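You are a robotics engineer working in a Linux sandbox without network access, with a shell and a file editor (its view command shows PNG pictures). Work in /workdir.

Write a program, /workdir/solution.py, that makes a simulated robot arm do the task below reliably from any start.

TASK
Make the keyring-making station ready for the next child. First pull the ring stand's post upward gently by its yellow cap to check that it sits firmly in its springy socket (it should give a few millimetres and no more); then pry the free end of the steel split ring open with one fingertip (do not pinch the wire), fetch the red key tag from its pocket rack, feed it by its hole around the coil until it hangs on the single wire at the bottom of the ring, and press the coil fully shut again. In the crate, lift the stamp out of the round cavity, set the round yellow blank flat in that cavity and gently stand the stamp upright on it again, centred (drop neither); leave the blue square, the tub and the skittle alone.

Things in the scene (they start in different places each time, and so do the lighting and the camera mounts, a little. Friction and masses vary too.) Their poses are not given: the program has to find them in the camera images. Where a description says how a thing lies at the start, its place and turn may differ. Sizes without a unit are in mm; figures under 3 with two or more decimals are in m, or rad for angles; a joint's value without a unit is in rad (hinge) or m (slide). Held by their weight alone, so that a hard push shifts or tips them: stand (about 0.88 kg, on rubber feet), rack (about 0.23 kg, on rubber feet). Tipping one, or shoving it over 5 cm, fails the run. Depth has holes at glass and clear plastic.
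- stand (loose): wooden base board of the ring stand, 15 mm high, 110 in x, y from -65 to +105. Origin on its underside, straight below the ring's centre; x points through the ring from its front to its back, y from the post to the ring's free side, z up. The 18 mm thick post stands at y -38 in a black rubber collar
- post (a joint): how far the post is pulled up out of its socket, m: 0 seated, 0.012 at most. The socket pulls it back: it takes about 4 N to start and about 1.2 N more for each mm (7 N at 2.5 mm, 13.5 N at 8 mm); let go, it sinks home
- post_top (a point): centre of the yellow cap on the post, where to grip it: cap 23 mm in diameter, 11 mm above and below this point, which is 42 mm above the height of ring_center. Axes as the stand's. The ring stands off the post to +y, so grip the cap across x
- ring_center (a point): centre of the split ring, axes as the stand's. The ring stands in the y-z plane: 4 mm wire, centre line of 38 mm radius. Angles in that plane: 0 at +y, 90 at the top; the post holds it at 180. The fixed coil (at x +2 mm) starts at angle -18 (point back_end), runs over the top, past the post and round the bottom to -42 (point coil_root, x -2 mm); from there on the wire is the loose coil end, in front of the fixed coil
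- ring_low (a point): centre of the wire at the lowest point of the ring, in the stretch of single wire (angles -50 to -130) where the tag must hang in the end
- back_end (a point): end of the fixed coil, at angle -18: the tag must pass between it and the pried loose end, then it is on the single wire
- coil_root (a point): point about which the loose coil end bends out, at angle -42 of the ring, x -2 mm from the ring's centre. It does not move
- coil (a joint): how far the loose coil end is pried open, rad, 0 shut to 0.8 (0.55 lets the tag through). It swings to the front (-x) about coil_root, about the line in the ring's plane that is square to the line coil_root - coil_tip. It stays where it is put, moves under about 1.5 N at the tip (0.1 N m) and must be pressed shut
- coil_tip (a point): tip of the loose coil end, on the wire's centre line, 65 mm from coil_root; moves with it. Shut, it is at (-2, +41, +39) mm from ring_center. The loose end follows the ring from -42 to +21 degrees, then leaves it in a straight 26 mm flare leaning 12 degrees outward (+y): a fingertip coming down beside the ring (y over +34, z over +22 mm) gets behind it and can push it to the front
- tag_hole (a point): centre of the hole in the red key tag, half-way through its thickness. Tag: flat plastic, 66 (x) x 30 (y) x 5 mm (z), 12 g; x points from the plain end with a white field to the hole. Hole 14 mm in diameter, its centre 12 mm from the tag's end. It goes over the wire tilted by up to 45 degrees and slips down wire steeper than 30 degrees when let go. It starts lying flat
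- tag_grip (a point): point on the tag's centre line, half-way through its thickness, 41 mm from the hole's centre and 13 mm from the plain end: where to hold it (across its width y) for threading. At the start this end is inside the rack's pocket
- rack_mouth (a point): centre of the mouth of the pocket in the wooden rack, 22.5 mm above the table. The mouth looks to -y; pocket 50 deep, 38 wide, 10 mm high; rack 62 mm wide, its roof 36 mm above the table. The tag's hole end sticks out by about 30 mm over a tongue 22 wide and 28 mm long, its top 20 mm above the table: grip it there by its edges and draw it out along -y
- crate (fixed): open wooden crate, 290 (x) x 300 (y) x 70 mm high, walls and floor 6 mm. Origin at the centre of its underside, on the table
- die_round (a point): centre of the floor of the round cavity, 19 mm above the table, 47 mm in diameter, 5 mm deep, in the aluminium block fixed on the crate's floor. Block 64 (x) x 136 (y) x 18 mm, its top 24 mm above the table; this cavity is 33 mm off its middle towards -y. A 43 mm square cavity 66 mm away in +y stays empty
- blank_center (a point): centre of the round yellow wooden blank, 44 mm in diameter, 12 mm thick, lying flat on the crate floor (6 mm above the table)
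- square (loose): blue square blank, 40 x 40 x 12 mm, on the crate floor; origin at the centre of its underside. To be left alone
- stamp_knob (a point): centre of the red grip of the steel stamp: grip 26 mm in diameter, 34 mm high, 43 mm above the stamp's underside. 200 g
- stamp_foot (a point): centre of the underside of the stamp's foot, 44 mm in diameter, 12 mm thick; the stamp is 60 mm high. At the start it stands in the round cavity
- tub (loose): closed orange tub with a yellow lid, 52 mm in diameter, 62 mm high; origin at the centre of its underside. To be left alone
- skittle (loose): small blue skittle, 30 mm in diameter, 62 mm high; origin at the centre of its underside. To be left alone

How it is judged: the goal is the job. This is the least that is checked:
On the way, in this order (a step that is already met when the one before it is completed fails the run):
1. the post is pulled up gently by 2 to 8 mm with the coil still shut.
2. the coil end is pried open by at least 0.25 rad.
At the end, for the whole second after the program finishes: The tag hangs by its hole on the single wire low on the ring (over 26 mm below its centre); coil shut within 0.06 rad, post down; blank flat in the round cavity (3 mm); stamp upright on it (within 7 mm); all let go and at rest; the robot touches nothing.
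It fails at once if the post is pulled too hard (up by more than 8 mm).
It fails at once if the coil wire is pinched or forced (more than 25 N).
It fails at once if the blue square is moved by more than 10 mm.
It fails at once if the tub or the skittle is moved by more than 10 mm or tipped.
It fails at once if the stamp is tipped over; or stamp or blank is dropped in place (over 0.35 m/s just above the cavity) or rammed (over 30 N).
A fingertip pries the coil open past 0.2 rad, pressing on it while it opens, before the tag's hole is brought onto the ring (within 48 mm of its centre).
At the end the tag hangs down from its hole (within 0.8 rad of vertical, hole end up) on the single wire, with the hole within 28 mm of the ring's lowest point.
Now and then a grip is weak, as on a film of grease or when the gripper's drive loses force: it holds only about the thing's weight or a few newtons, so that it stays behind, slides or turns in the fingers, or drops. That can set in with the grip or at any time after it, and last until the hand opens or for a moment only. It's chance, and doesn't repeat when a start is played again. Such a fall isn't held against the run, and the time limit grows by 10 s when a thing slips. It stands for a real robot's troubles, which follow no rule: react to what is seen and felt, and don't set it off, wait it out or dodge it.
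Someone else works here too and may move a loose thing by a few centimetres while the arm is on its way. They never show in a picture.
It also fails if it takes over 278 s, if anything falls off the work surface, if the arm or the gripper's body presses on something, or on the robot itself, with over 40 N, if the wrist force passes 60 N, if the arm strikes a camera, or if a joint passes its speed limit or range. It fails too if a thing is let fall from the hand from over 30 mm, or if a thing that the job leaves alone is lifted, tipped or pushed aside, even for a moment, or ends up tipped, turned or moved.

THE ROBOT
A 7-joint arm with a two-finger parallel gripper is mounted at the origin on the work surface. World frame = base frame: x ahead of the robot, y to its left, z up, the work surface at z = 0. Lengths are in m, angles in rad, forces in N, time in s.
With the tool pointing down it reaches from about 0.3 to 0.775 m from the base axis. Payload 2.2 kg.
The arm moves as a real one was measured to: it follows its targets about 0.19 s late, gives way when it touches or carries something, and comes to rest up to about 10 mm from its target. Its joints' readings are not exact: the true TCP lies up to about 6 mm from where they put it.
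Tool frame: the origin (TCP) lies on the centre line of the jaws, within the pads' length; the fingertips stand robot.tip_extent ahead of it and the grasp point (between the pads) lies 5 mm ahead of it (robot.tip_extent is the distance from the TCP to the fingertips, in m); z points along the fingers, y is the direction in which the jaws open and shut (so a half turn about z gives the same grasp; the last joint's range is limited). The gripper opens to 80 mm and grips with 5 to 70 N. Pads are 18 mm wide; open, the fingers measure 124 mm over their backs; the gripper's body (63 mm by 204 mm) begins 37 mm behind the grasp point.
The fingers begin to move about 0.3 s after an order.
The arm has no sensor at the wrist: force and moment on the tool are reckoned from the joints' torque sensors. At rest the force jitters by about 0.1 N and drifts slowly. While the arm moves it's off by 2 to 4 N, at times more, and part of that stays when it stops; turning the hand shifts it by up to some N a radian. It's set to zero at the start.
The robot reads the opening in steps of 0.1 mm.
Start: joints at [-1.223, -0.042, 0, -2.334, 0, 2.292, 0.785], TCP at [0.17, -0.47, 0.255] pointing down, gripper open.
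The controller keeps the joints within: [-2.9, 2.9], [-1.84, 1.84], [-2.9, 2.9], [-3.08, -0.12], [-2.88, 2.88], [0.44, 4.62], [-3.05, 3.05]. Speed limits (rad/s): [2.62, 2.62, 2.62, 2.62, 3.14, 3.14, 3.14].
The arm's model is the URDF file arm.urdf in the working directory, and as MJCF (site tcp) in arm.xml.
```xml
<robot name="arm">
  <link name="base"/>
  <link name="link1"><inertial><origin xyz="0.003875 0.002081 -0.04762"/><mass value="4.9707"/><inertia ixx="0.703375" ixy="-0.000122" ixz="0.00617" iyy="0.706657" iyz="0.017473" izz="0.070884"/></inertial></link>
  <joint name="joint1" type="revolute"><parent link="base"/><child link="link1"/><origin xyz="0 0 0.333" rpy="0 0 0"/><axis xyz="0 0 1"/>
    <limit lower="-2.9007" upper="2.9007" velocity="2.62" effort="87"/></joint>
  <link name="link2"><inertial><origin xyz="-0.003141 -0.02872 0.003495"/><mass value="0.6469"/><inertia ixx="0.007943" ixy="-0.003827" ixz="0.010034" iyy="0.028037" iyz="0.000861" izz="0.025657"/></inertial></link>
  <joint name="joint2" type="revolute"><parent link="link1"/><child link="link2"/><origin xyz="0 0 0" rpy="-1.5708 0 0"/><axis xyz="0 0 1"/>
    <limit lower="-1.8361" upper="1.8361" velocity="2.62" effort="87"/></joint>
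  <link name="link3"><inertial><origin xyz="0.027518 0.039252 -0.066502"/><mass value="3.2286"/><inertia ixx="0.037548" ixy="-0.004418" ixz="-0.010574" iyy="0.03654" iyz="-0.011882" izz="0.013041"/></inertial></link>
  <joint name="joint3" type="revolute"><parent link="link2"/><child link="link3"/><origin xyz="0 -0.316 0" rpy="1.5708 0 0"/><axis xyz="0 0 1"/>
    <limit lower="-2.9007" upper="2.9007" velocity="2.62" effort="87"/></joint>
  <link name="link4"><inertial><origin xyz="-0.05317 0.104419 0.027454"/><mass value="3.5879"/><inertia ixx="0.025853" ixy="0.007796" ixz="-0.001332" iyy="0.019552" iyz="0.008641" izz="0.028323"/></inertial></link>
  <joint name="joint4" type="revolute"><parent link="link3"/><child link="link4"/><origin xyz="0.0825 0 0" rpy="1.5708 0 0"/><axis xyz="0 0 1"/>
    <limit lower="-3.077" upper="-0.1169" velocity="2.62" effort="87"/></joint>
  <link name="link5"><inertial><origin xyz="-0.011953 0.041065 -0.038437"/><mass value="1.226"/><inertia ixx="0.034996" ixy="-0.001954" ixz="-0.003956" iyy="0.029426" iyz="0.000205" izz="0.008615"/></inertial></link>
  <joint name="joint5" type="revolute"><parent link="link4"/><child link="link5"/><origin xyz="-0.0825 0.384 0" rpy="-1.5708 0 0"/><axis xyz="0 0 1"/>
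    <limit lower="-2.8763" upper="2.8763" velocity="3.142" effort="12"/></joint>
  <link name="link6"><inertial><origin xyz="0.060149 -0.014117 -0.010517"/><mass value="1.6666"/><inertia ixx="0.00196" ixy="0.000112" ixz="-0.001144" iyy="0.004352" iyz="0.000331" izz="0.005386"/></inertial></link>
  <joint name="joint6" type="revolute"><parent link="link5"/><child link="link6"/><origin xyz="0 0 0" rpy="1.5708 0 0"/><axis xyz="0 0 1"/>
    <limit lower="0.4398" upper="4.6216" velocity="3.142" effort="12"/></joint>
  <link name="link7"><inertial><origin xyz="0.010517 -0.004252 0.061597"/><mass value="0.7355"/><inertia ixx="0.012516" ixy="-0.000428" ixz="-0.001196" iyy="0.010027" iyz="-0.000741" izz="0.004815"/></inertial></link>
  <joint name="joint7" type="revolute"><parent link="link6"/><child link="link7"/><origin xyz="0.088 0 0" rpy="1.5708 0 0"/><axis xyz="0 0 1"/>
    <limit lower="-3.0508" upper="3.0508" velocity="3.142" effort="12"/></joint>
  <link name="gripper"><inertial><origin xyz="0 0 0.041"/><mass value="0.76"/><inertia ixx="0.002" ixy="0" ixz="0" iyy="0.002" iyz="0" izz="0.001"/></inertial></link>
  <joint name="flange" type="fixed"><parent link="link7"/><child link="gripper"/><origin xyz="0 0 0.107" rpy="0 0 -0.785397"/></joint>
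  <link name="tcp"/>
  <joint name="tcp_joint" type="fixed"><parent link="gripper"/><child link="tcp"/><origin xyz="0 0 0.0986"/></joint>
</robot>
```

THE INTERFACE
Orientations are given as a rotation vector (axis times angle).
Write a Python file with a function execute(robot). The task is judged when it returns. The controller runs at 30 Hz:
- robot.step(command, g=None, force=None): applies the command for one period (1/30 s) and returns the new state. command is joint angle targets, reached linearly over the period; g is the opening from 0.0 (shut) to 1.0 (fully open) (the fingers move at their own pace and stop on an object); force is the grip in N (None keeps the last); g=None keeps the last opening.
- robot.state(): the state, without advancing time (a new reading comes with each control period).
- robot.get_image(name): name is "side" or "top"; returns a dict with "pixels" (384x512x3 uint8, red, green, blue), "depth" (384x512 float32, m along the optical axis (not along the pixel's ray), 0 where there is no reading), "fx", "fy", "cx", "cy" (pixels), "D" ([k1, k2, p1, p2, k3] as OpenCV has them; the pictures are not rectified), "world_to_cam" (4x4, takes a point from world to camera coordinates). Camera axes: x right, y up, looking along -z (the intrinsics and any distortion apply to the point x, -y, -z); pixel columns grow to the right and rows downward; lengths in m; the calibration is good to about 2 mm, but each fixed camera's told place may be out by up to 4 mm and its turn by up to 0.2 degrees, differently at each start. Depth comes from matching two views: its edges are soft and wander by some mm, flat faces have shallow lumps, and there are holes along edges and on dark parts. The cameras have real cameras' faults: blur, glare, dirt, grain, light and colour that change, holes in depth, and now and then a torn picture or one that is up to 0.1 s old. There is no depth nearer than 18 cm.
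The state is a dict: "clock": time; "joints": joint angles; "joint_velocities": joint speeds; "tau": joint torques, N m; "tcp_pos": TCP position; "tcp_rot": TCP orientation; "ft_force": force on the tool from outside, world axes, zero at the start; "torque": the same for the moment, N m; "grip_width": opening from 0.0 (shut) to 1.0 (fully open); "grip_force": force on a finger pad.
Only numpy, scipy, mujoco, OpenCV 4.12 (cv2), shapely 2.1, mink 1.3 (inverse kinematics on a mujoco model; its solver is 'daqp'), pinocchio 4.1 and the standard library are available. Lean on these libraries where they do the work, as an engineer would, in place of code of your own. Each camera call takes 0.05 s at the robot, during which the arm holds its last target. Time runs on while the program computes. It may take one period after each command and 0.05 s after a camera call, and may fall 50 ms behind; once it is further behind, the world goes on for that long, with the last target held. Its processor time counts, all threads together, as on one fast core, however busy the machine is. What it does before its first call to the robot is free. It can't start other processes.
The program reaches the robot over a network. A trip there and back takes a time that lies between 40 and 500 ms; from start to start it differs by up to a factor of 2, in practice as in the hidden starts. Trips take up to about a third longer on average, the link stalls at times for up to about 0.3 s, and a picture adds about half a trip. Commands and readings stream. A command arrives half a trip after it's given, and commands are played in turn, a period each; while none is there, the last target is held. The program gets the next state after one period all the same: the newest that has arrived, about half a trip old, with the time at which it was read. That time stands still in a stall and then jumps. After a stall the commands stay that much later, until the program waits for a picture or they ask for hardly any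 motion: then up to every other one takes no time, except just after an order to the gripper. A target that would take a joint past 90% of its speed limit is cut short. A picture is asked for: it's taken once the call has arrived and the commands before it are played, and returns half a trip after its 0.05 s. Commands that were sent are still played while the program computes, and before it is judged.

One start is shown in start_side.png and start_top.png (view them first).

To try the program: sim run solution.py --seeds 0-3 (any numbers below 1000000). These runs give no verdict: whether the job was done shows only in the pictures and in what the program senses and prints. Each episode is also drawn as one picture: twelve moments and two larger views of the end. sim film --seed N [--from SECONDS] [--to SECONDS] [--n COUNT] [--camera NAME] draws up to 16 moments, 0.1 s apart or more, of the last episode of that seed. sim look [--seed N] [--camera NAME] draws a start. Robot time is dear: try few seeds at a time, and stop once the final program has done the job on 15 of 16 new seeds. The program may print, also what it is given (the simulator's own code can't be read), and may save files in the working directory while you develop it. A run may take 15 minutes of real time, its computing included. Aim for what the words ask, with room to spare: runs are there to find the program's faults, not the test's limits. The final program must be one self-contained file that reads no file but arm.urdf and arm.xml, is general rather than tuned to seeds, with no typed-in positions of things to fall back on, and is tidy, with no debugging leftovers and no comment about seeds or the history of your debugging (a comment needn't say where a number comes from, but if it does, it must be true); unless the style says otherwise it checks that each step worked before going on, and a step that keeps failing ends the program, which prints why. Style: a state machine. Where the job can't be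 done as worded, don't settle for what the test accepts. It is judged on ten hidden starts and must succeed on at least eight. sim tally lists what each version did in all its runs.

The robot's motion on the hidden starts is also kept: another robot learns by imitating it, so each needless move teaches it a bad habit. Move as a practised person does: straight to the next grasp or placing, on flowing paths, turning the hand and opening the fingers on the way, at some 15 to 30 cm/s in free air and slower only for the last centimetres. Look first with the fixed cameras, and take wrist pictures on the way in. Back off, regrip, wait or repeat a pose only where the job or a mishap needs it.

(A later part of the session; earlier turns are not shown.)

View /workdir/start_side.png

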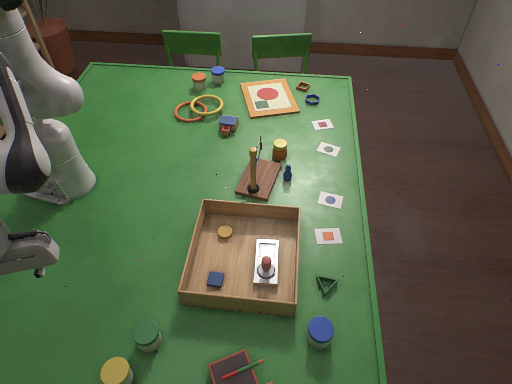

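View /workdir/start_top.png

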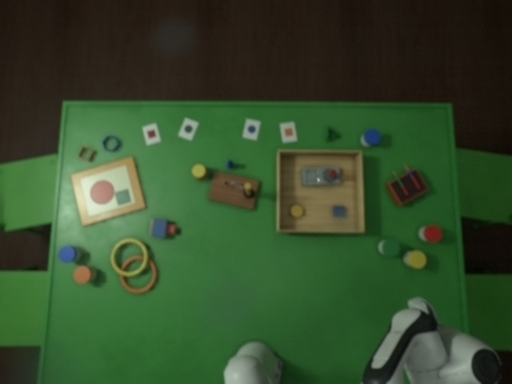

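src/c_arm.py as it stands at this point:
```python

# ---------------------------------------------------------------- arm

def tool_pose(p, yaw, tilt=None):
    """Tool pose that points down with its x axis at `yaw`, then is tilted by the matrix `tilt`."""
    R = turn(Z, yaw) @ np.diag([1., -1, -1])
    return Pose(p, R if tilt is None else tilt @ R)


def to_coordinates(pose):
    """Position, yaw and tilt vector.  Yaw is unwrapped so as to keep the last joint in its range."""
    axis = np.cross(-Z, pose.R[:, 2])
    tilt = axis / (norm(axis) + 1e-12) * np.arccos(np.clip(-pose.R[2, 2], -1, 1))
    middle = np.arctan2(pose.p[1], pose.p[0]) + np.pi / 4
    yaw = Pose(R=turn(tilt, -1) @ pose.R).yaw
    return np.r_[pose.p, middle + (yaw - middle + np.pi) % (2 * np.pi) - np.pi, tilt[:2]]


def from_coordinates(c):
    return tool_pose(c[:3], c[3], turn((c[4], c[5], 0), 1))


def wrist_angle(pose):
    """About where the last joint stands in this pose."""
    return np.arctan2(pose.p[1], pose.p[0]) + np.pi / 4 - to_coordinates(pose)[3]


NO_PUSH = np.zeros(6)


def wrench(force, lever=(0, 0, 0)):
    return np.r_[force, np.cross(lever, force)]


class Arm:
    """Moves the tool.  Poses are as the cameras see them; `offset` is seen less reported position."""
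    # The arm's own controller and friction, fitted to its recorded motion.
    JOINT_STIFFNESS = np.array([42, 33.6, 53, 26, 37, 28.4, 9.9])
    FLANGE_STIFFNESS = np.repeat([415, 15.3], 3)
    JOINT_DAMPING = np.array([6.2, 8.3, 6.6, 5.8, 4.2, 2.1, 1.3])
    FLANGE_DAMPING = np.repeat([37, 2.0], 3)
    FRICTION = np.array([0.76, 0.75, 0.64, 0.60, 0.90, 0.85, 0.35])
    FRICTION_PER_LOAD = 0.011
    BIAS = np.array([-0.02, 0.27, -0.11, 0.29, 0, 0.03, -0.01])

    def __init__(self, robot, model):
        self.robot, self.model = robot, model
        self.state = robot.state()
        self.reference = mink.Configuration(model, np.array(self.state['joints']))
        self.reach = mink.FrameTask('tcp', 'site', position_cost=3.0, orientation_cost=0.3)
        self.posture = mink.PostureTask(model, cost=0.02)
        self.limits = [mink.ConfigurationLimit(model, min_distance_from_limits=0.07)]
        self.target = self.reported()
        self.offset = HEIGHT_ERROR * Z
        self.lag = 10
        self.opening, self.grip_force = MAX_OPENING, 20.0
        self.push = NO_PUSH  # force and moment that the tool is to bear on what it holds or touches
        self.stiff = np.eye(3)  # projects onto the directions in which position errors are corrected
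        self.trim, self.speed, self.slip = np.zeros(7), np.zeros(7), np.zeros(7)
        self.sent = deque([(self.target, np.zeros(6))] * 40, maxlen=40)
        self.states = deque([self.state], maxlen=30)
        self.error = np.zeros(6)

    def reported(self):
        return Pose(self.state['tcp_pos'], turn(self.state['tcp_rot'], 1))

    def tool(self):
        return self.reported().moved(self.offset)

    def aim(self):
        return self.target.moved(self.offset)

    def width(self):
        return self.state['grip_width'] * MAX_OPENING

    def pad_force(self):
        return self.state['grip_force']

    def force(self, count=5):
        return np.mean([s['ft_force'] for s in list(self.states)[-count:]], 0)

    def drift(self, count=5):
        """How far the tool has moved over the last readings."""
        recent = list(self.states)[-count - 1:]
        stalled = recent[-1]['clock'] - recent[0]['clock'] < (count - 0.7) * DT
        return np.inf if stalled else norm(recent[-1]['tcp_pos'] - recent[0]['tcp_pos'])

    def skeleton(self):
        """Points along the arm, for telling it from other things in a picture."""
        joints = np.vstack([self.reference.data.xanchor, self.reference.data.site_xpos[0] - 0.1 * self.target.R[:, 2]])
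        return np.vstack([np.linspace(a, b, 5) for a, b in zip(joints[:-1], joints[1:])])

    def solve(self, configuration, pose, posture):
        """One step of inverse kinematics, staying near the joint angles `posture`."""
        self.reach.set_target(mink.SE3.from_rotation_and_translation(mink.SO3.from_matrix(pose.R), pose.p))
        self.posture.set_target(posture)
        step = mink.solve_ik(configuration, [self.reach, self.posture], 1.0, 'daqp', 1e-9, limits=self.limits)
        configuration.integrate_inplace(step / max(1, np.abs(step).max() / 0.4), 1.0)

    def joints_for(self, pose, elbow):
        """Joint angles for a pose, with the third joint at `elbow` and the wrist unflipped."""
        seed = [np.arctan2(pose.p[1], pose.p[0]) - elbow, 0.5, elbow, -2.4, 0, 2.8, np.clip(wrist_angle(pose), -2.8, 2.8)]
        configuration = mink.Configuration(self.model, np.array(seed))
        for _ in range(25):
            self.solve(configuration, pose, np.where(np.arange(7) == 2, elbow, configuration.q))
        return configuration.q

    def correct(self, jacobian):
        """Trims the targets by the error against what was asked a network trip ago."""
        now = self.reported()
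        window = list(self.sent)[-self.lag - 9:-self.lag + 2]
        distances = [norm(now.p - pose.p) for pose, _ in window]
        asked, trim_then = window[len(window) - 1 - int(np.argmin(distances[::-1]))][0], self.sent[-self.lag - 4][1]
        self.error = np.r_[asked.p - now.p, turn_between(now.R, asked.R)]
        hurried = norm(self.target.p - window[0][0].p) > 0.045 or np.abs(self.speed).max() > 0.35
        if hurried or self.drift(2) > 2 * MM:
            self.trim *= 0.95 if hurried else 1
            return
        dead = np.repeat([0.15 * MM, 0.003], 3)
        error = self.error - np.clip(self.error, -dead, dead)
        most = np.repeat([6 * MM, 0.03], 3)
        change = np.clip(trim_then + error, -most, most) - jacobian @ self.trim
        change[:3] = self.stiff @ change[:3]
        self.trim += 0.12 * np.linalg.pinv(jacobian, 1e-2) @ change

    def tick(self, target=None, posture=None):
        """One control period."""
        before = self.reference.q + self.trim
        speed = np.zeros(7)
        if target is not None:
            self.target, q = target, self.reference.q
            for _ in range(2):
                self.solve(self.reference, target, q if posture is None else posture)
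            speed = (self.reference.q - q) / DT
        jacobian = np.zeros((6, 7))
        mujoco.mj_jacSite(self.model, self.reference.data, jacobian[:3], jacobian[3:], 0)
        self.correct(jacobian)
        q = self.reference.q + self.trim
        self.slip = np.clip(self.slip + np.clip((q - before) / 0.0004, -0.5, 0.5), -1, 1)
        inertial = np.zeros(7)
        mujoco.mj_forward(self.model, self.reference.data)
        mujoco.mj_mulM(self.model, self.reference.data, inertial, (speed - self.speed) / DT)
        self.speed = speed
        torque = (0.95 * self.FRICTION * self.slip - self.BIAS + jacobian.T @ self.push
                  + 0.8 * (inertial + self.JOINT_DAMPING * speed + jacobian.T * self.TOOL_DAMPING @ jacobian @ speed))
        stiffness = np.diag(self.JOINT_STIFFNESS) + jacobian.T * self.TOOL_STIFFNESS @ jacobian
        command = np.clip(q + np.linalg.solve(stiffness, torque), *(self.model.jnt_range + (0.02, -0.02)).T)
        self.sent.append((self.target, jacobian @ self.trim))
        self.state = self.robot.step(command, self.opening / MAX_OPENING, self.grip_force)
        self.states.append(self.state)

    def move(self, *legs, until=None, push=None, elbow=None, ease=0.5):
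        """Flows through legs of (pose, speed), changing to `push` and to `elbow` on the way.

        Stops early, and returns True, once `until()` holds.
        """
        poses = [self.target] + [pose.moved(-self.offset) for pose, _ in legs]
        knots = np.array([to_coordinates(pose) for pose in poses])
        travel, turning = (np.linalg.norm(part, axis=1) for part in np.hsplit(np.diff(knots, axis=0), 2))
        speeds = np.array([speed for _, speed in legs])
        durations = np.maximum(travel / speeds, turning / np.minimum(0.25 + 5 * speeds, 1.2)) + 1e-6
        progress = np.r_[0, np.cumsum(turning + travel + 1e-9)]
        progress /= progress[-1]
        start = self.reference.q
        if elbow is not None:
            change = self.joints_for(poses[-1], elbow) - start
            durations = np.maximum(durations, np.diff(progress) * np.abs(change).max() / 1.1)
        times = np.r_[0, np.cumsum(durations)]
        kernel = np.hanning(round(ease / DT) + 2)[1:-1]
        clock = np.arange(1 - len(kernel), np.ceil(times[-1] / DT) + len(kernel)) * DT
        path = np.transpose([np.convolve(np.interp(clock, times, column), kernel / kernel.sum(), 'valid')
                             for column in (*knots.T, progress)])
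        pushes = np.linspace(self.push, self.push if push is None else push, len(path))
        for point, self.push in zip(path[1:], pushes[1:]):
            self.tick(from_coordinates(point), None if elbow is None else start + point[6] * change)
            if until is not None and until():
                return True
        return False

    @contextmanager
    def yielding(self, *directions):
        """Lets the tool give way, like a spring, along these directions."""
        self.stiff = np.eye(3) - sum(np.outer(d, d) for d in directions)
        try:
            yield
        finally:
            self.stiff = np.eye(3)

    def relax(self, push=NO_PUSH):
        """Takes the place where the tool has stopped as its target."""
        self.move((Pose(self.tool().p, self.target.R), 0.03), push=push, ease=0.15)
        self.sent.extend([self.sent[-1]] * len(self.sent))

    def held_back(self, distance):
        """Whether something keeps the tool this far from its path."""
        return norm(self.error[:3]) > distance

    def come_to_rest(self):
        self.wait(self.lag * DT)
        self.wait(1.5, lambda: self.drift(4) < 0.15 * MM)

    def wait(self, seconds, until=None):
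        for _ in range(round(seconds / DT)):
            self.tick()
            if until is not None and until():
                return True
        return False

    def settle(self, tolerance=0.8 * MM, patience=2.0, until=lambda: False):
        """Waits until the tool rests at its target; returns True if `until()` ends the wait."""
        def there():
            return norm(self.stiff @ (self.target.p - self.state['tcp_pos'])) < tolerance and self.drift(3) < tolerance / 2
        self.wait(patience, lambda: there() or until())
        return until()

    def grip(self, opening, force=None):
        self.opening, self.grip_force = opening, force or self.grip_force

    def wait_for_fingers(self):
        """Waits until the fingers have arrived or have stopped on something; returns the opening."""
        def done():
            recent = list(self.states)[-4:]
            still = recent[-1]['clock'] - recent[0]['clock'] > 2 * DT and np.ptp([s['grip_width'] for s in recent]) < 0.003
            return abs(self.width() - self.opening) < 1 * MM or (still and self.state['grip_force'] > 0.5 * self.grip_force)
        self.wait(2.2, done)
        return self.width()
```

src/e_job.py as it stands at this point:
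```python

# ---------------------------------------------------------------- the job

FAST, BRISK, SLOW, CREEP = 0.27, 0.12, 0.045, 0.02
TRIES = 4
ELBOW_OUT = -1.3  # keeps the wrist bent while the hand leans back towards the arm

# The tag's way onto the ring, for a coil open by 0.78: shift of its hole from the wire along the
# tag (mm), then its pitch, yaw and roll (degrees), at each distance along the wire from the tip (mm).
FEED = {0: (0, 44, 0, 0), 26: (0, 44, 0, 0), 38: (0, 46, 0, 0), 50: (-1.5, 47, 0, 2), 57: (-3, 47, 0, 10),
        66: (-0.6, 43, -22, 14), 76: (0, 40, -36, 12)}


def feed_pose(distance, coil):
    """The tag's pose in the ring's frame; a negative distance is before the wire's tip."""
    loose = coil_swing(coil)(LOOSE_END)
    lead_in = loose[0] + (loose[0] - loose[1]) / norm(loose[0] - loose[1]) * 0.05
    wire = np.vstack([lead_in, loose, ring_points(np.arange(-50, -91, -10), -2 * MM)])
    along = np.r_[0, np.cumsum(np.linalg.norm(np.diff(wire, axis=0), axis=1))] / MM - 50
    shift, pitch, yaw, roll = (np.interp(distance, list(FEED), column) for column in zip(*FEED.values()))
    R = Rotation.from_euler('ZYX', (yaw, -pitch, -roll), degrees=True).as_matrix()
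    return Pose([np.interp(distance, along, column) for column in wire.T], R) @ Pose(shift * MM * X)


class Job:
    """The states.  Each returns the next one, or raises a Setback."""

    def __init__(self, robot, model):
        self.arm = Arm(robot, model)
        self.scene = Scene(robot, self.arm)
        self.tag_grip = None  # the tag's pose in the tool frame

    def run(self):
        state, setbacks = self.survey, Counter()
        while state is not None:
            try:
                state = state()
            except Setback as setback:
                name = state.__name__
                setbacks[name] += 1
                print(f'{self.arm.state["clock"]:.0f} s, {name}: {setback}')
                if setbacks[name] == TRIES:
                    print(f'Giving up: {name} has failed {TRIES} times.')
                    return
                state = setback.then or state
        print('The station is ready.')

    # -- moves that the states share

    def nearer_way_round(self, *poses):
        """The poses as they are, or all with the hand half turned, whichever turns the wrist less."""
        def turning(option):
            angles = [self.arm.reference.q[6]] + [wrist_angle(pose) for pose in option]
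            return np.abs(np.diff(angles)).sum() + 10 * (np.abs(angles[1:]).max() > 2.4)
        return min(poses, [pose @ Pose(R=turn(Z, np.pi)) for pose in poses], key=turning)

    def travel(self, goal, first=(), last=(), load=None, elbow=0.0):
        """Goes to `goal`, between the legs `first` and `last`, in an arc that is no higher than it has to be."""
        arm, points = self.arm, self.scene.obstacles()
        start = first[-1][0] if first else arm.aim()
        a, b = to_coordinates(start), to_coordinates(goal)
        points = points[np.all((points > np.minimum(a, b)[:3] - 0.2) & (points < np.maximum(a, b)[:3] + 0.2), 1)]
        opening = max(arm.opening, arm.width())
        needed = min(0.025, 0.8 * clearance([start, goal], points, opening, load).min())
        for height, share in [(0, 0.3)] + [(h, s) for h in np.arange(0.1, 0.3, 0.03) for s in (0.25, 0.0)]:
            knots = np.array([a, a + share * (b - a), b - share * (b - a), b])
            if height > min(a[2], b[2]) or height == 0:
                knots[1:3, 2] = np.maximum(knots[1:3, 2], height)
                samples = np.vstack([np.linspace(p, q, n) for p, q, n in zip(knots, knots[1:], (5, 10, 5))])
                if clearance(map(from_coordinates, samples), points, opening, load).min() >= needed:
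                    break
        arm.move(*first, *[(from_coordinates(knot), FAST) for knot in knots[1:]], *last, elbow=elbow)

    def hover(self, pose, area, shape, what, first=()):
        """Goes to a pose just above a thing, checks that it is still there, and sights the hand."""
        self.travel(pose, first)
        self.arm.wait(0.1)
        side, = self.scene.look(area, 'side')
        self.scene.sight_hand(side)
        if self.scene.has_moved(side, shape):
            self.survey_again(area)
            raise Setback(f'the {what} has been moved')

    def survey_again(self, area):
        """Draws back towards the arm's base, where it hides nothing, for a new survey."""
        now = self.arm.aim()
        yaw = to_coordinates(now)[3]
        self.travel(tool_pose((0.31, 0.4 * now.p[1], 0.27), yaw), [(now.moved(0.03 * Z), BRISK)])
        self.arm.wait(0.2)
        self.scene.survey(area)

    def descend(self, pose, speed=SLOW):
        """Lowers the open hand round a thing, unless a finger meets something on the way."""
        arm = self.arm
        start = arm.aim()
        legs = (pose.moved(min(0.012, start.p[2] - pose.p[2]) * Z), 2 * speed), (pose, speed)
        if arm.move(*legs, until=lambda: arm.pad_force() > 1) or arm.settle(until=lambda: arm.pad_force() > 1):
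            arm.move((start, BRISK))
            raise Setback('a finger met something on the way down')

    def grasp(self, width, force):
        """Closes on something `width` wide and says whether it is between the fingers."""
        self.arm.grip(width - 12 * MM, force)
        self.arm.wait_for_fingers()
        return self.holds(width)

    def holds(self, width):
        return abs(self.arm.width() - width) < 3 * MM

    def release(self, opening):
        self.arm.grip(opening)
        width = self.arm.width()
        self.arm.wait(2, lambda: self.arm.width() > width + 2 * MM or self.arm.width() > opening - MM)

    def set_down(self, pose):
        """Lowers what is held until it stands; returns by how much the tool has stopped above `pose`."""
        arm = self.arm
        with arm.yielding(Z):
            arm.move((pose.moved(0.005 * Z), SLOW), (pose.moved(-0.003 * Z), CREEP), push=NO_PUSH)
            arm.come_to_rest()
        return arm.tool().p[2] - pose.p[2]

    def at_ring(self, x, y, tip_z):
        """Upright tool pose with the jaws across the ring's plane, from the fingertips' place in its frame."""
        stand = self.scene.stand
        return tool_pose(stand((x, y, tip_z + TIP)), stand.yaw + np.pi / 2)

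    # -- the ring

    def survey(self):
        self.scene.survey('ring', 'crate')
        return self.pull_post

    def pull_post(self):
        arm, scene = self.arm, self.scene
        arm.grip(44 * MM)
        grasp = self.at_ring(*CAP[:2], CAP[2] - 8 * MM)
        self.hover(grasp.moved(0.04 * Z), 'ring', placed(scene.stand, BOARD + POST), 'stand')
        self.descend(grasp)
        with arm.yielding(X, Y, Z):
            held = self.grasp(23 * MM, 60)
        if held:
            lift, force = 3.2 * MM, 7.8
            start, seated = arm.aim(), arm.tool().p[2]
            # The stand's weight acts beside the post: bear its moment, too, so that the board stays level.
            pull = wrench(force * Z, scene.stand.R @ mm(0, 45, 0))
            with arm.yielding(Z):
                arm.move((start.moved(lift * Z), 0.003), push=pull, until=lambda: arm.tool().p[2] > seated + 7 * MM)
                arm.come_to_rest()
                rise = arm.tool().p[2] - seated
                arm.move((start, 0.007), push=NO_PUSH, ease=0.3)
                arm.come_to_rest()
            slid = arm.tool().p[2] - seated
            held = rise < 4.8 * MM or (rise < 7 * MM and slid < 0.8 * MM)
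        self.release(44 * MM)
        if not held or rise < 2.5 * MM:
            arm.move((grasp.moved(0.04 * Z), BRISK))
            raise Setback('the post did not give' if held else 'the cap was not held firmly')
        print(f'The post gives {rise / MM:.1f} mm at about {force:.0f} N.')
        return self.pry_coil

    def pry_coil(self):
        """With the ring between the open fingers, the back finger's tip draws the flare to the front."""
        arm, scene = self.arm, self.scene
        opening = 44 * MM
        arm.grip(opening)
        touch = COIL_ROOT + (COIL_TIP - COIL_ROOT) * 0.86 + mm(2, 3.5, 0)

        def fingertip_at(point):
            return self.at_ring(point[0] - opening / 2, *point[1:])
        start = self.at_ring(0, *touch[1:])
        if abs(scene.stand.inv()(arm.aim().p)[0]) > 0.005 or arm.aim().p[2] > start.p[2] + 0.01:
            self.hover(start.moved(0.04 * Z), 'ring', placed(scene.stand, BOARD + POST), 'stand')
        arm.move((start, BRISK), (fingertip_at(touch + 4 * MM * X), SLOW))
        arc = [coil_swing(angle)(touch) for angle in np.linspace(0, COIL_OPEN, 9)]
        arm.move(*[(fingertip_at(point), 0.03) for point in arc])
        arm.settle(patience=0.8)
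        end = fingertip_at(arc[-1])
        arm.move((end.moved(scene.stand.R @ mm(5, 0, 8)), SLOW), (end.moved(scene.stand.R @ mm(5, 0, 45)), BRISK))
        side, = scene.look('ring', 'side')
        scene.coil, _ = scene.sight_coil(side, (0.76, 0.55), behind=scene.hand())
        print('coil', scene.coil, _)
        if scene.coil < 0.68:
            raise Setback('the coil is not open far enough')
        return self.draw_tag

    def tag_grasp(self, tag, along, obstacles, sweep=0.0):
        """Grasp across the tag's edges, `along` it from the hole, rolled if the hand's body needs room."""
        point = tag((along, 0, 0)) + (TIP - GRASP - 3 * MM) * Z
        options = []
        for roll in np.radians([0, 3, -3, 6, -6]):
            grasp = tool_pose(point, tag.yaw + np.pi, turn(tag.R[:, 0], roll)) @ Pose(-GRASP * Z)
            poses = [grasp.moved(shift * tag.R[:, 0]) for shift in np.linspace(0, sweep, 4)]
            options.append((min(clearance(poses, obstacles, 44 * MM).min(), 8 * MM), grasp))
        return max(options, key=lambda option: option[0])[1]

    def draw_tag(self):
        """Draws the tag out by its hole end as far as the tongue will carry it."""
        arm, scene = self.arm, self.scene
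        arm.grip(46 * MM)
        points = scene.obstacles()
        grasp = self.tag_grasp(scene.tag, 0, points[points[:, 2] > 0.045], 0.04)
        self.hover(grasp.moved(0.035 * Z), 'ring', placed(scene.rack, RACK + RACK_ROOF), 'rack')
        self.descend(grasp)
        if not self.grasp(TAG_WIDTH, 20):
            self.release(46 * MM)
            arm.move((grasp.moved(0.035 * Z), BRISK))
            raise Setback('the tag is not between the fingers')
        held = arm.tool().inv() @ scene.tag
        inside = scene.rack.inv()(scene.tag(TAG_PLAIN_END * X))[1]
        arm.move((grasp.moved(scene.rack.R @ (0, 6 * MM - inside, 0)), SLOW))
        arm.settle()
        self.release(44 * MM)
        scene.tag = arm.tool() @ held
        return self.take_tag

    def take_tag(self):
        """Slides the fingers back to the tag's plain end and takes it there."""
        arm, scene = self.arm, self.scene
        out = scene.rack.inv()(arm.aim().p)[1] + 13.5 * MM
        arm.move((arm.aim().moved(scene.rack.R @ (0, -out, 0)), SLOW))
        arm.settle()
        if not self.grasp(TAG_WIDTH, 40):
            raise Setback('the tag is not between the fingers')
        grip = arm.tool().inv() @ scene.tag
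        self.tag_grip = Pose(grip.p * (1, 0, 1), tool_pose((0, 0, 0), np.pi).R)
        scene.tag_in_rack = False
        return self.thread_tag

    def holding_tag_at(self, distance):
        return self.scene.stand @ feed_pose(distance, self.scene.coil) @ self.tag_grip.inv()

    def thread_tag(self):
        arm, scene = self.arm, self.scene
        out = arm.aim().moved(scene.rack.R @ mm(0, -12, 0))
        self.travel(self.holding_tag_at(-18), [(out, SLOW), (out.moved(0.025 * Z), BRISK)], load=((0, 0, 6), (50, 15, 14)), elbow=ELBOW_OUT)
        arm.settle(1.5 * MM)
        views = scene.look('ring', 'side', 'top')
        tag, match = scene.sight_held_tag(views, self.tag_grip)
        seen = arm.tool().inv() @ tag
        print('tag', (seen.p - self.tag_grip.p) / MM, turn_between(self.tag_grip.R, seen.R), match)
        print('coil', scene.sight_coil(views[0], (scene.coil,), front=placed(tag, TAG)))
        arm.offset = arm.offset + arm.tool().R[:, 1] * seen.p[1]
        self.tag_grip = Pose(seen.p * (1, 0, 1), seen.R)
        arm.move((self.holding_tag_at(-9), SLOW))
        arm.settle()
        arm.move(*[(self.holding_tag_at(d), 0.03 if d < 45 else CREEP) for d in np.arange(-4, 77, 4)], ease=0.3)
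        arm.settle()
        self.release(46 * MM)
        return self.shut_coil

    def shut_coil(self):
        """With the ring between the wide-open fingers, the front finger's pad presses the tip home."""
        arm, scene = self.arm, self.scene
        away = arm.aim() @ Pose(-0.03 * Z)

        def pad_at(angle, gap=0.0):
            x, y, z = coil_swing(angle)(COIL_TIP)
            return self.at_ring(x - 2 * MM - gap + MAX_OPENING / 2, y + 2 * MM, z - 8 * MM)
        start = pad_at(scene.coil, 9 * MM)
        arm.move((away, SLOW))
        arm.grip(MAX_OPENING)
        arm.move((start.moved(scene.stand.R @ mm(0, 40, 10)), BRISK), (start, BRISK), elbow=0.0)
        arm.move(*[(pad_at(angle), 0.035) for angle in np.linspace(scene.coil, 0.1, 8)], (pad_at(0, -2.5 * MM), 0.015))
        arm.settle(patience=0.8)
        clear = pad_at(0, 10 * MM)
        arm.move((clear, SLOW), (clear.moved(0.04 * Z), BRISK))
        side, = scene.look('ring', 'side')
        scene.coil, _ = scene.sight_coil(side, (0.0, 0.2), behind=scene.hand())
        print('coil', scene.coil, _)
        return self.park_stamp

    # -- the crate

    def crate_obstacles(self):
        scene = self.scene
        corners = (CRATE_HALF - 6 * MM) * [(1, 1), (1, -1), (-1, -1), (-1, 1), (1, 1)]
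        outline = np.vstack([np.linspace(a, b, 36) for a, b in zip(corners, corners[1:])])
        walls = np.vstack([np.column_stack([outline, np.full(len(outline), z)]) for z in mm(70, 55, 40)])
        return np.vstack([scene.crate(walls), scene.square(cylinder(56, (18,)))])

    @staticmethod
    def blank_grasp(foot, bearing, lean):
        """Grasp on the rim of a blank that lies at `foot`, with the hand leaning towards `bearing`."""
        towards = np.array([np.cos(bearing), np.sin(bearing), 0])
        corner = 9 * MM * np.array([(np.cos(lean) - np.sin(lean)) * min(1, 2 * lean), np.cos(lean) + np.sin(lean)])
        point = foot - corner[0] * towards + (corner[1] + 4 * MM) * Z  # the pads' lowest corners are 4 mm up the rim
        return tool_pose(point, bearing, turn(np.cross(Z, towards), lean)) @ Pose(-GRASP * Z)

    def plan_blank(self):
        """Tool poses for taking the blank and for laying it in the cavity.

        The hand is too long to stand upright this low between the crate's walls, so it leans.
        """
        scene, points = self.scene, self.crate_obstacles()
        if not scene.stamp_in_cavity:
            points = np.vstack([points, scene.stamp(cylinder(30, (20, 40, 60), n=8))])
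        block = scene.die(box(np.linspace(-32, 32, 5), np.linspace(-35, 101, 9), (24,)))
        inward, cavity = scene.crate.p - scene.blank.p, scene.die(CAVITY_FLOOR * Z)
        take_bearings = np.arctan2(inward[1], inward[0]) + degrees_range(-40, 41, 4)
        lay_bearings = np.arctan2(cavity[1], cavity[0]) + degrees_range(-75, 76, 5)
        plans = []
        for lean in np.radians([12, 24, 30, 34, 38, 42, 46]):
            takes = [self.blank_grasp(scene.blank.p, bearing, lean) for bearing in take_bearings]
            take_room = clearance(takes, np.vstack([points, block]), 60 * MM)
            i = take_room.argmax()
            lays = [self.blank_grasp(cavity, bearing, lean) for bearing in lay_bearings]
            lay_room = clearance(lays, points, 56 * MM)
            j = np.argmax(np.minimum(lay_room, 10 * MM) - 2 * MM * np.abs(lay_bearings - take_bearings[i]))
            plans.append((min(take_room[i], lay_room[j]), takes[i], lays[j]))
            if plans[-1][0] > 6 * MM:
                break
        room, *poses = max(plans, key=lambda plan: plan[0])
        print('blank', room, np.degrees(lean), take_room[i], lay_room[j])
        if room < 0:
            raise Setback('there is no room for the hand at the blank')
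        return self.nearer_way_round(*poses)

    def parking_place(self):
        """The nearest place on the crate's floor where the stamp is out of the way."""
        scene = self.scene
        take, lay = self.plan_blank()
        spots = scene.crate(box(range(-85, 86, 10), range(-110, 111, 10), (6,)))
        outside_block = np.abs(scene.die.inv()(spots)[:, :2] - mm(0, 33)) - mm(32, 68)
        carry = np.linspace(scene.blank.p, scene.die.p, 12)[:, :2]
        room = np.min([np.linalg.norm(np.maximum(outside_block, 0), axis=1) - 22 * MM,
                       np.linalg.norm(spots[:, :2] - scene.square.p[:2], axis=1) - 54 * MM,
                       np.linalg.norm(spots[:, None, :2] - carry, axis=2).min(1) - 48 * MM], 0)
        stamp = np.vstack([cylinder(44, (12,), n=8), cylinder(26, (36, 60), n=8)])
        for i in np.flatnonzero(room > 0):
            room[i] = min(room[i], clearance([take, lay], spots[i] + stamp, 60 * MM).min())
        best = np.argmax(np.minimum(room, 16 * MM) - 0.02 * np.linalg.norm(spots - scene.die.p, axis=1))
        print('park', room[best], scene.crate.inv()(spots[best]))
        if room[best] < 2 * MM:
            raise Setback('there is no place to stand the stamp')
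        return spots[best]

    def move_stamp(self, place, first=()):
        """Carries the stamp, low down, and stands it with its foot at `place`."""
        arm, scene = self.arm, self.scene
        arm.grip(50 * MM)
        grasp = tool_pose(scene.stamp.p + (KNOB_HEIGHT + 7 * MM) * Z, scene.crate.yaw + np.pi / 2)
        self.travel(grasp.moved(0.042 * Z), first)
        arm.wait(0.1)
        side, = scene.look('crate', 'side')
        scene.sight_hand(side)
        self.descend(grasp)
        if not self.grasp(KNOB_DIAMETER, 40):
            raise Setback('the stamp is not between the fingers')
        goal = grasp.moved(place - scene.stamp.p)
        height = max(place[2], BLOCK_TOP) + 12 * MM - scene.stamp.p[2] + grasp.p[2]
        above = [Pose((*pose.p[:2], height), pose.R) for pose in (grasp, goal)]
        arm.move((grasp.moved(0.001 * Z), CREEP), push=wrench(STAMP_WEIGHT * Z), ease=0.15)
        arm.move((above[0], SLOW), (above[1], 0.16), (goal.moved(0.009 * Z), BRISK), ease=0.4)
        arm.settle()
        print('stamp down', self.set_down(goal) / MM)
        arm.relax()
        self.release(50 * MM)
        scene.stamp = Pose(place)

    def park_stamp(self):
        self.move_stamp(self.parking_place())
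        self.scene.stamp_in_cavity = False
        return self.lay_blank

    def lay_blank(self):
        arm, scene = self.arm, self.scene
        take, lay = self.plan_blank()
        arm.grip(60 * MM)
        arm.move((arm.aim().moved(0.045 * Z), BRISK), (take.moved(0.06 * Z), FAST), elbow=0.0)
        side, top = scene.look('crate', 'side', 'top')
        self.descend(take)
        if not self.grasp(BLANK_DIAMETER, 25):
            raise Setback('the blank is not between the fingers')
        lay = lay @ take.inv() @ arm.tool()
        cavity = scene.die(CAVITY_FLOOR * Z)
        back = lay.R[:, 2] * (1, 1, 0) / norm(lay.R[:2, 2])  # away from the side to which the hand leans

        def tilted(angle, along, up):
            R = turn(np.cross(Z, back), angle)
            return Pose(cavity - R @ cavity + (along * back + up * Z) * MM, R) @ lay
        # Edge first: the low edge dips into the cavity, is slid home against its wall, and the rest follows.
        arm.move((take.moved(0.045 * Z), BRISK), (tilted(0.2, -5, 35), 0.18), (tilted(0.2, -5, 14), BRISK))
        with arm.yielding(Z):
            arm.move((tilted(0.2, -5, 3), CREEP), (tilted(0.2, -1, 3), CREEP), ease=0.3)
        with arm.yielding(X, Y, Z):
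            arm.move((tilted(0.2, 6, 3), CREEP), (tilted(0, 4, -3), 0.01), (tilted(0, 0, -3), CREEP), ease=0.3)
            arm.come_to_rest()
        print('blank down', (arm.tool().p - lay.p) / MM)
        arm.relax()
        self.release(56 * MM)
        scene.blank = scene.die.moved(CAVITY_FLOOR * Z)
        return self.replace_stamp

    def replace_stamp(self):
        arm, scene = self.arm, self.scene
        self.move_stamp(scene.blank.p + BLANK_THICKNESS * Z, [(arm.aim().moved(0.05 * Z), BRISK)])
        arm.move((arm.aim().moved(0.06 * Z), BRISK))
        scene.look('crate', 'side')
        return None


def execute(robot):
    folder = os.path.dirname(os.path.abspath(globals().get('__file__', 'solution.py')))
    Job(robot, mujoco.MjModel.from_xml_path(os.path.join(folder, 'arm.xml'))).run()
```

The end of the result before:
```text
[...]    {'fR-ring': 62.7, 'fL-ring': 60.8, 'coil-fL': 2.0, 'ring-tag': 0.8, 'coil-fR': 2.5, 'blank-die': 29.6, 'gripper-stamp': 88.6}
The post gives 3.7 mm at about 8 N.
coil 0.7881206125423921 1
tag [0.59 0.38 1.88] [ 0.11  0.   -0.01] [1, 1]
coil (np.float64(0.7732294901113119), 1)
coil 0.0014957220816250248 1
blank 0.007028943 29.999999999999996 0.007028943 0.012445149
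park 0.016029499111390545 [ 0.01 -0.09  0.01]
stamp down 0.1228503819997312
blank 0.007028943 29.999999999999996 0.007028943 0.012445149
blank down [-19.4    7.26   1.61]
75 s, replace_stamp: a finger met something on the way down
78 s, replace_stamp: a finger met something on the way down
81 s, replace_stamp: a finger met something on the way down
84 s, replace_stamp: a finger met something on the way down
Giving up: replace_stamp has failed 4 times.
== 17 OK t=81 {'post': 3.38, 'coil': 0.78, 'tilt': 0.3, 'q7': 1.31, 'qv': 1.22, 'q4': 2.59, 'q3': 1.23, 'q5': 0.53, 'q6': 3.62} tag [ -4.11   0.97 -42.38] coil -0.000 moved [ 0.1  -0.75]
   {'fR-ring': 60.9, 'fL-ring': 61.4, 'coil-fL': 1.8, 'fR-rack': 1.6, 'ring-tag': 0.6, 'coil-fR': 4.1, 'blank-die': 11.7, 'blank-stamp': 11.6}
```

```bash
cd /workdir; python - <<'E'
s=open('src/c_arm.py').read()
s=s.replace('''NO_PUSH = np.zeros(6)
''','''def lean_of(pose):
    """How far the hand leans towards the arm's base and to the arm's left, as sines."""
    outward = pose.p * (1, 1, 0) / norm(pose.p[:2])
    return pose.R[:, 2] @ outward, pose.R[:, 2] @ np.cross(outward, Z)


def elbow_for(pose):
    """Swings the elbow out when the hand leans back, where the wrist would otherwise lie straight."""
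    back, left = lean_of(pose)
    return ELBOW_OUT * np.sign(left) * np.clip(back / 0.45, 0, 1)


def in_reach(pose):
    return norm(pose.p[:2]) - 0.23 * lean_of(pose)[0] < 0.73


ELBOW_OUT = -1.3
NO_PUSH = np.zeros(6)
''')
open('src/c_arm.py','w').write(s)
s=open('src/e_job.py').read()
s=s.replace("ELBOW_OUT = -1.3  # keeps the wrist bent while the hand leans back towards the arm\n","")
a=s.index("        lay_bearings = np.arctan2(cavity"); b=s.index("        room, *poses = max")
s=s[:a]+'''        turns = degrees_range(-120, 121, 5)
        plans = []
        for lean in np.radians([12, 24, 30, 34, 38, 42, 46]):
            takes = [self.blank_grasp(scene.blank.p, bearing, lean) for bearing in take_bearings]
            take_room = clearance(takes, np.vstack([points, block]), 60 * MM) - [not in_reach(pose) for pose in takes]
            i = take_room.argmax()
            if take_room[i] < 0:
                continue
            lays = [self.blank_grasp(cavity, take_bearings[i] + angle, lean) for angle in turns]
            lay_room = np.minimum(clearance(lays, points, 56 * MM) - [not in_reach(pose) for pose in lays],
                                  clearance([tilted_at(cavity, pose, SEATING_TILT, 3, 3) for pose in lays], points, 56 * MM))
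            j = np.argmax(np.minimum(lay_room, 10 * MM) - 2 * MM * np.abs(turns))
            plans.append((min(take_room[i], lay_room[j]), takes[i], lays[j]))
            if plans[-1][0] > 6 * MM:
                break
'''+s[b:]
s=s.replace("max(plans, key=lambda plan: plan[0])","max(plans, key=lambda plan: plan[0], default=(-1,))").replace("take_room[i], lay_room[j])\n        if room","take_room[i], lay_room[j], np.degrees(turns[j]))\n        if room")
a=s.index("        back = lay.R[:, 2]"); b=s.index("        print('blank down'")
s=s[:a]+'''
        def tilted(along, up, angle=SEATING_TILT):
            return tilted_at(cavity, lay, angle, along, up)
        # Edge first: the low edge dips into the cavity, is slid home against its wall, and the rest follows.
        arm.move((take.moved(0.045 * Z), BRISK), (tilted(-5, 40), 0.18), (tilted(-5, 14), BRISK), elbow=elbow_for(lay))
        with arm.yielding(Z):
            arm.move((tilted(-5, 3), CREEP), (tilted(-1, 3), CREEP), ease=0.3)
        with arm.yielding(X, Y, Z):
            arm.move((tilted(6, 3), CREEP), (tilted(4, -3, 0), 0.01), (tilted(0, -3, 0), CREEP), ease=0.3)
            arm.come_to_rest()
'''+s[b:]
s=s.replace('''class Job:''','''def tilted_at(cavity, lay, angle, along, up):
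    """The tool pose `lay`, leaning less by `angle` about the cavity, and shifted (mm) to the low side and up."""
    low_side = lay.R[:, 2] * (1, 1, 0) / norm(lay.R[:2, 2])
    R = turn(np.cross(Z, low_side), angle)
    return Pose(cavity - R @ cavity + (along * low_side + up * Z) * MM, R) @ lay


class Job:''').replace("TRIES = 4\n","TRIES = 4\nSEATING_TILT = 0.2\n")
s=s.replace("(take.moved(0.06 * Z), FAST), elbow=0.0)","(take.moved(0.06 * Z), FAST), elbow=elbow_for(take))")
open('src/e_job.py','w').write(s)
E
python dev/tf.py 0 6 1 v | grep -v -E "^(coil|park|stamp|tag|The )"; python dev/tf.py 6 18 2 v| grep -E "^(==|blank d|[0-9]+ s)"
```

```text
== 0 OK t=80 {'post': 3.31, 'coil': 0.78, 'tilt': 0.47, 'q7': 1.39, 'qv': 1.62, 'q4': 2.64, 'q3': 1.23, 'q5': 0.75, 'q6': 3.6} tag [ -1.69   1.57 -42.83] coil -0.000 moved [-0.15 -2.49]
   {'fL-ring': 60.3, 'fR-ring': 62.3, 'coil-fL': 2.1, 'ring-tag': 0.4, 'coil-fR': 4.1, 'blank-die': 18.4, 'blank-stamp': 9.0}
blank 0.006556157 42.0 0.006556157 0.0103071695 95.0
blank 0.006556157 42.0 0.006556157 0.0103071695 95.0
blank down [-2.09  0.32  0.93]
== 1 OK t=88 {'post': 3.29, 'coil': 0.79, 'tilt': 0.72, 'q7': 2.98, 'qv': 1.39, 'q4': 2.54, 'q3': 1.34, 'q5': 2.18, 'q6': 3.57} tag [ -1.39   0.92 -42.73] coil -0.001 moved [ 2.62 -1.35]
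   {'fR-ring': 62.7, 'fL-ring': 61.1, 'coil-fL': 1.9, 'ring-tag': 0.3, 'coil-fR': 3.7, 'blank-die': 15.6, 'blank-stamp': 10.9}
blank 0.008224425 38.0 0.008224425 0.013090954 100.0
blank 0.008224425 38.0 0.008224425 0.013090954 100.0
blank down [ 2.24 -0.98  0.58]
== 2 OK t=81 {'post': 2.73, 'coil': 0.76, 'tilt': 1.43, 'q7': 2.1, 'qv': 1.37, 'q4': 2.65, 'q3': 1.21, 'q5': 1.5, 'q6': 3.52} tag [  0.52   1.42 -42.65] coil -0.000 moved [-0.84 -1.6 ]
   {'fR-ring': 62.7, 'fL-ring': 60.2, 'coil-fL': 2.1, 'ring-tag': 0.4, 'coil-fR': 3.6, 'blank-die': 11.0, 'blank-stamp': 10.9}
blank 0.0069421884 38.0 0.0069421884 0.013620737 -105.00000000000001
blank 0.0069421884 38.0 0.0069421884 0.013620737 -105.00000000000001
blank down [1.92 1.01 0.6 ]
== 3 OK t=83 {'post': 2.36, 'coil': 0.75, 'tilt': 0.75, 'q7': 1.16, 'qv': 1.46, 'q4': 2.6, 'q3': 1.27, 'q5': 0.75, 'q6': 3.95} tag [ -1.17   2.77 -42.68] coil -0.001 moved [-1.53 -0.4 ]
   {'fR-ring': 62.3, 'fL-ring': 60.5, 'coil-fL': 2.1, 'ring-tag': 3.4, 'coil-fR': 3.5, 'blank-die': 9.0, 'blank-stamp': 8.9}
blank 0.00798707 34.0 0.00798707 0.008733355 -29.999999999999996
blank 0.00798707 34.0 0.00798707 0.008733355 -29.999999999999996
blank down [-1.95  0.78  0.68]
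== 4 OK t=78 {'post': 3.38, 'coil': 0.78, 'tilt': 0.15, 'q7': 2.14, 'qv': 1.84, 'q4': 2.82, 'q3': 1.29, 'q5': 0.43, 'q6': 3.99} tag [ -4.04   0.61 -42.23] coil -0.001 moved [-0.06 -0.74]
   {'fR-ring': 62.7, 'fL-ring': 60.9, 'coil-fL': 1.9, 'ring-tag': 0.5, 'coil-fR': 4.1, 'blank-die': 12.3, 'blank-stamp': 12.1}
blank 0.007328973 29.999999999999996 0.007328973 0.010952698 -95.0
blank 0.007328973 29.999999999999996 0.007328973 0.010952698 -95.0
blank down [3.64 1.93 1.05]
== 5 OK t=83 {'post': 3.31, 'coil': 0.8, 'tilt': 0.33, 'q7': 1.31, 'qv': 1.24, 'q4': 2.59, 'q3': 1.23, 'q5': 0.52, 'q6': 3.62} tag [ -1.46  -1.21 -42.83] coil -0.000 moved [ 0.82 -2.26]
   {'fR-ring': 62.3, 'fL-ring': 60.4, 'coil-fL': 3.9, 'ring-tag': 0.3, 'coil-fR': 2.7, 'blank-die': 11.9, 'blank-stamp': 11.8}
blank 0.008891644 42.0 0.008891644 0.013262837 50.0
blank 0.008891644 42.0 0.008891644 0.011497805 50.0
blank down [ 0.11 -0.46  0.45]
== 6 OK t=82 {'post': 3.12, 'coil': 0.78, 'tilt': 0.26, 'q7': 1.41, 'qv': 1.83, 'q4': 2.65, 'q3': 1.23, 'q5': 0.88, 'q6': 3.65} tag [ -2.72  -0.06 -42.79] coil -0.000 moved [-2.4  -1.55]
blank down [-3.62  3.46  4.26]
== 7 OK t=80 {'post': 3.17, 'coil': 0.78, 'tilt': 2.52, 'q7': 2.86, 'qv': 1.39, 'q4': 2.54, 'q3': 1.3, 'q5': 2.04, 'q6': 3.58} tag [ -3.43   1.46 -42.36] coil -0.000 moved [-1.81  0.25]
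blank down [3.33 0.37 1.05]
== 8 OK t=87 {'post': 2.87, 'coil': 0.77, 'tilt': 1.34, 'q7': 2.09, 'qv': 1.3, 'q4': 2.65, 'q3': 1.21, 'q5': 1.37, 'q6': 3.52} tag [ -1.02   2.52 -42.69] coil -0.001 moved [-0.22 -0.59]
blank down [-0.91 -0.67  0.5 ]
== 9 OK t=82 {'post': 3.29, 'coil': 0.76, 'tilt': 0.84, 'q7': 1.14, 'qv': 1.47, 'q4': 2.6, 'q3': 1.27, 'q5': 0.75, 'q6': 3.94} tag [ -0.41   0.16 -42.62] coil -0.000 moved [-1.68 -0.86]
blank down [-1.53 -1.11  0.01]
== 10 FAIL ['tag', 'coil'] t=81 {'post': 3.88, 'coil': 0.8, 'tilt': 5.72, 'q7': 2.12, 'qv': 1.83, 'q4': 2.83, 'q3': 1.29, 'q5': 0.43, 'q6': 3.96} tag [   3.84   -2.82 -117.4 ] coil 0.205 moved [11.42  6.18]
blank down [ 0.04 -0.24  0.47]
== 11 OK t=80 {'post': 2.44, 'coil': 0.71, 'tilt': 0.9, 'q7': 1.31, 'qv': 1.24, 'q4': 2.59, 'q3': 1.22, 'q5': 0.52, 'q6': 3.61} tag [ -0.45  -1.51 -42.66] coil -0.001 moved [-0.69 -0.82]
blank down [-0.65 -1.48  0.04]
== 12 OK t=83 {'post': 2.71, 'coil': 0.79, 'tilt': 3.09, 'q7': 1.31, 'qv': 2.05, 'q4': 2.64, 'q3': 1.22, 'q5': 1.14, 'q6': 3.66} tag [ -2.75   0.72 -42.6 ] coil -0.001 moved [-1.85 -2.51]
blank down [ 2.06 -0.65  0.55]
== 13 OK t=84 {'post': 3.15, 'coil': 0.8, 'tilt': 6.05, 'q7': 2.91, 'qv': 1.4, 'q4': 2.54, 'q3': 1.29, 'q5': 2.06, 'q6': 3.54} tag [ -2.23   3.86 -42.6 ] coil -0.000 moved [1.07 0.06]
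blank down [ 6.31 -0.14  1.96]
== 14 OK t=89 {'post': 3.44, 'coil': 0.8, 'tilt': 3.62, 'q7': 2.12, 'qv': 1.35, 'q4': 2.65, 'q3': 1.21, 'q5': 1.37, 'q6': 3.5} tag [ -3.41  -0.85 -42.74] coil -0.000 moved [ 0.93 -2.97]
blank down [-0.33 -1.24  0.7 ]
== 15 OK t=75 {'post': 3.32, 'coil': 0.75, 'tilt': 1.66, 'q7': 1.15, 'qv': 1.47, 'q4': 2.6, 'q3': 1.27, 'q5': 0.75, 'q6': 3.96} tag [ -4.88   0.85 -41.89] coil -0.000 moved [-2.58 -1.54]
blank down [-0.01  0.93  0.68]
== 16 OK t=81 {'post': 3.35, 'coil': 0.78, 'tilt': 1.0, 'q7': 2.15, 'qv': 1.79, 'q4': 2.82, 'q3': 1.28, 'q5': 0.42, 'q6': 3.99} tag [ -0.13   0.74 -42.56] coil -0.000 moved [ 3.92 -1.41]
blank down [3.1  0.32 1.25]
== 17 OK t=81 {'post': 3.38, 'coil': 0.78, 'tilt': 0.3, 'q7': 1.31, 'qv': 1.22, 'q4': 2.59, 'q3': 1.23, 'q5': 0.53, 'q6': 3.62} tag [ -4.56   0.96 -42.15] coil -0.000 moved [ 0.1  -0.75]
blank down [-0.59 -0.56  0.22]
```

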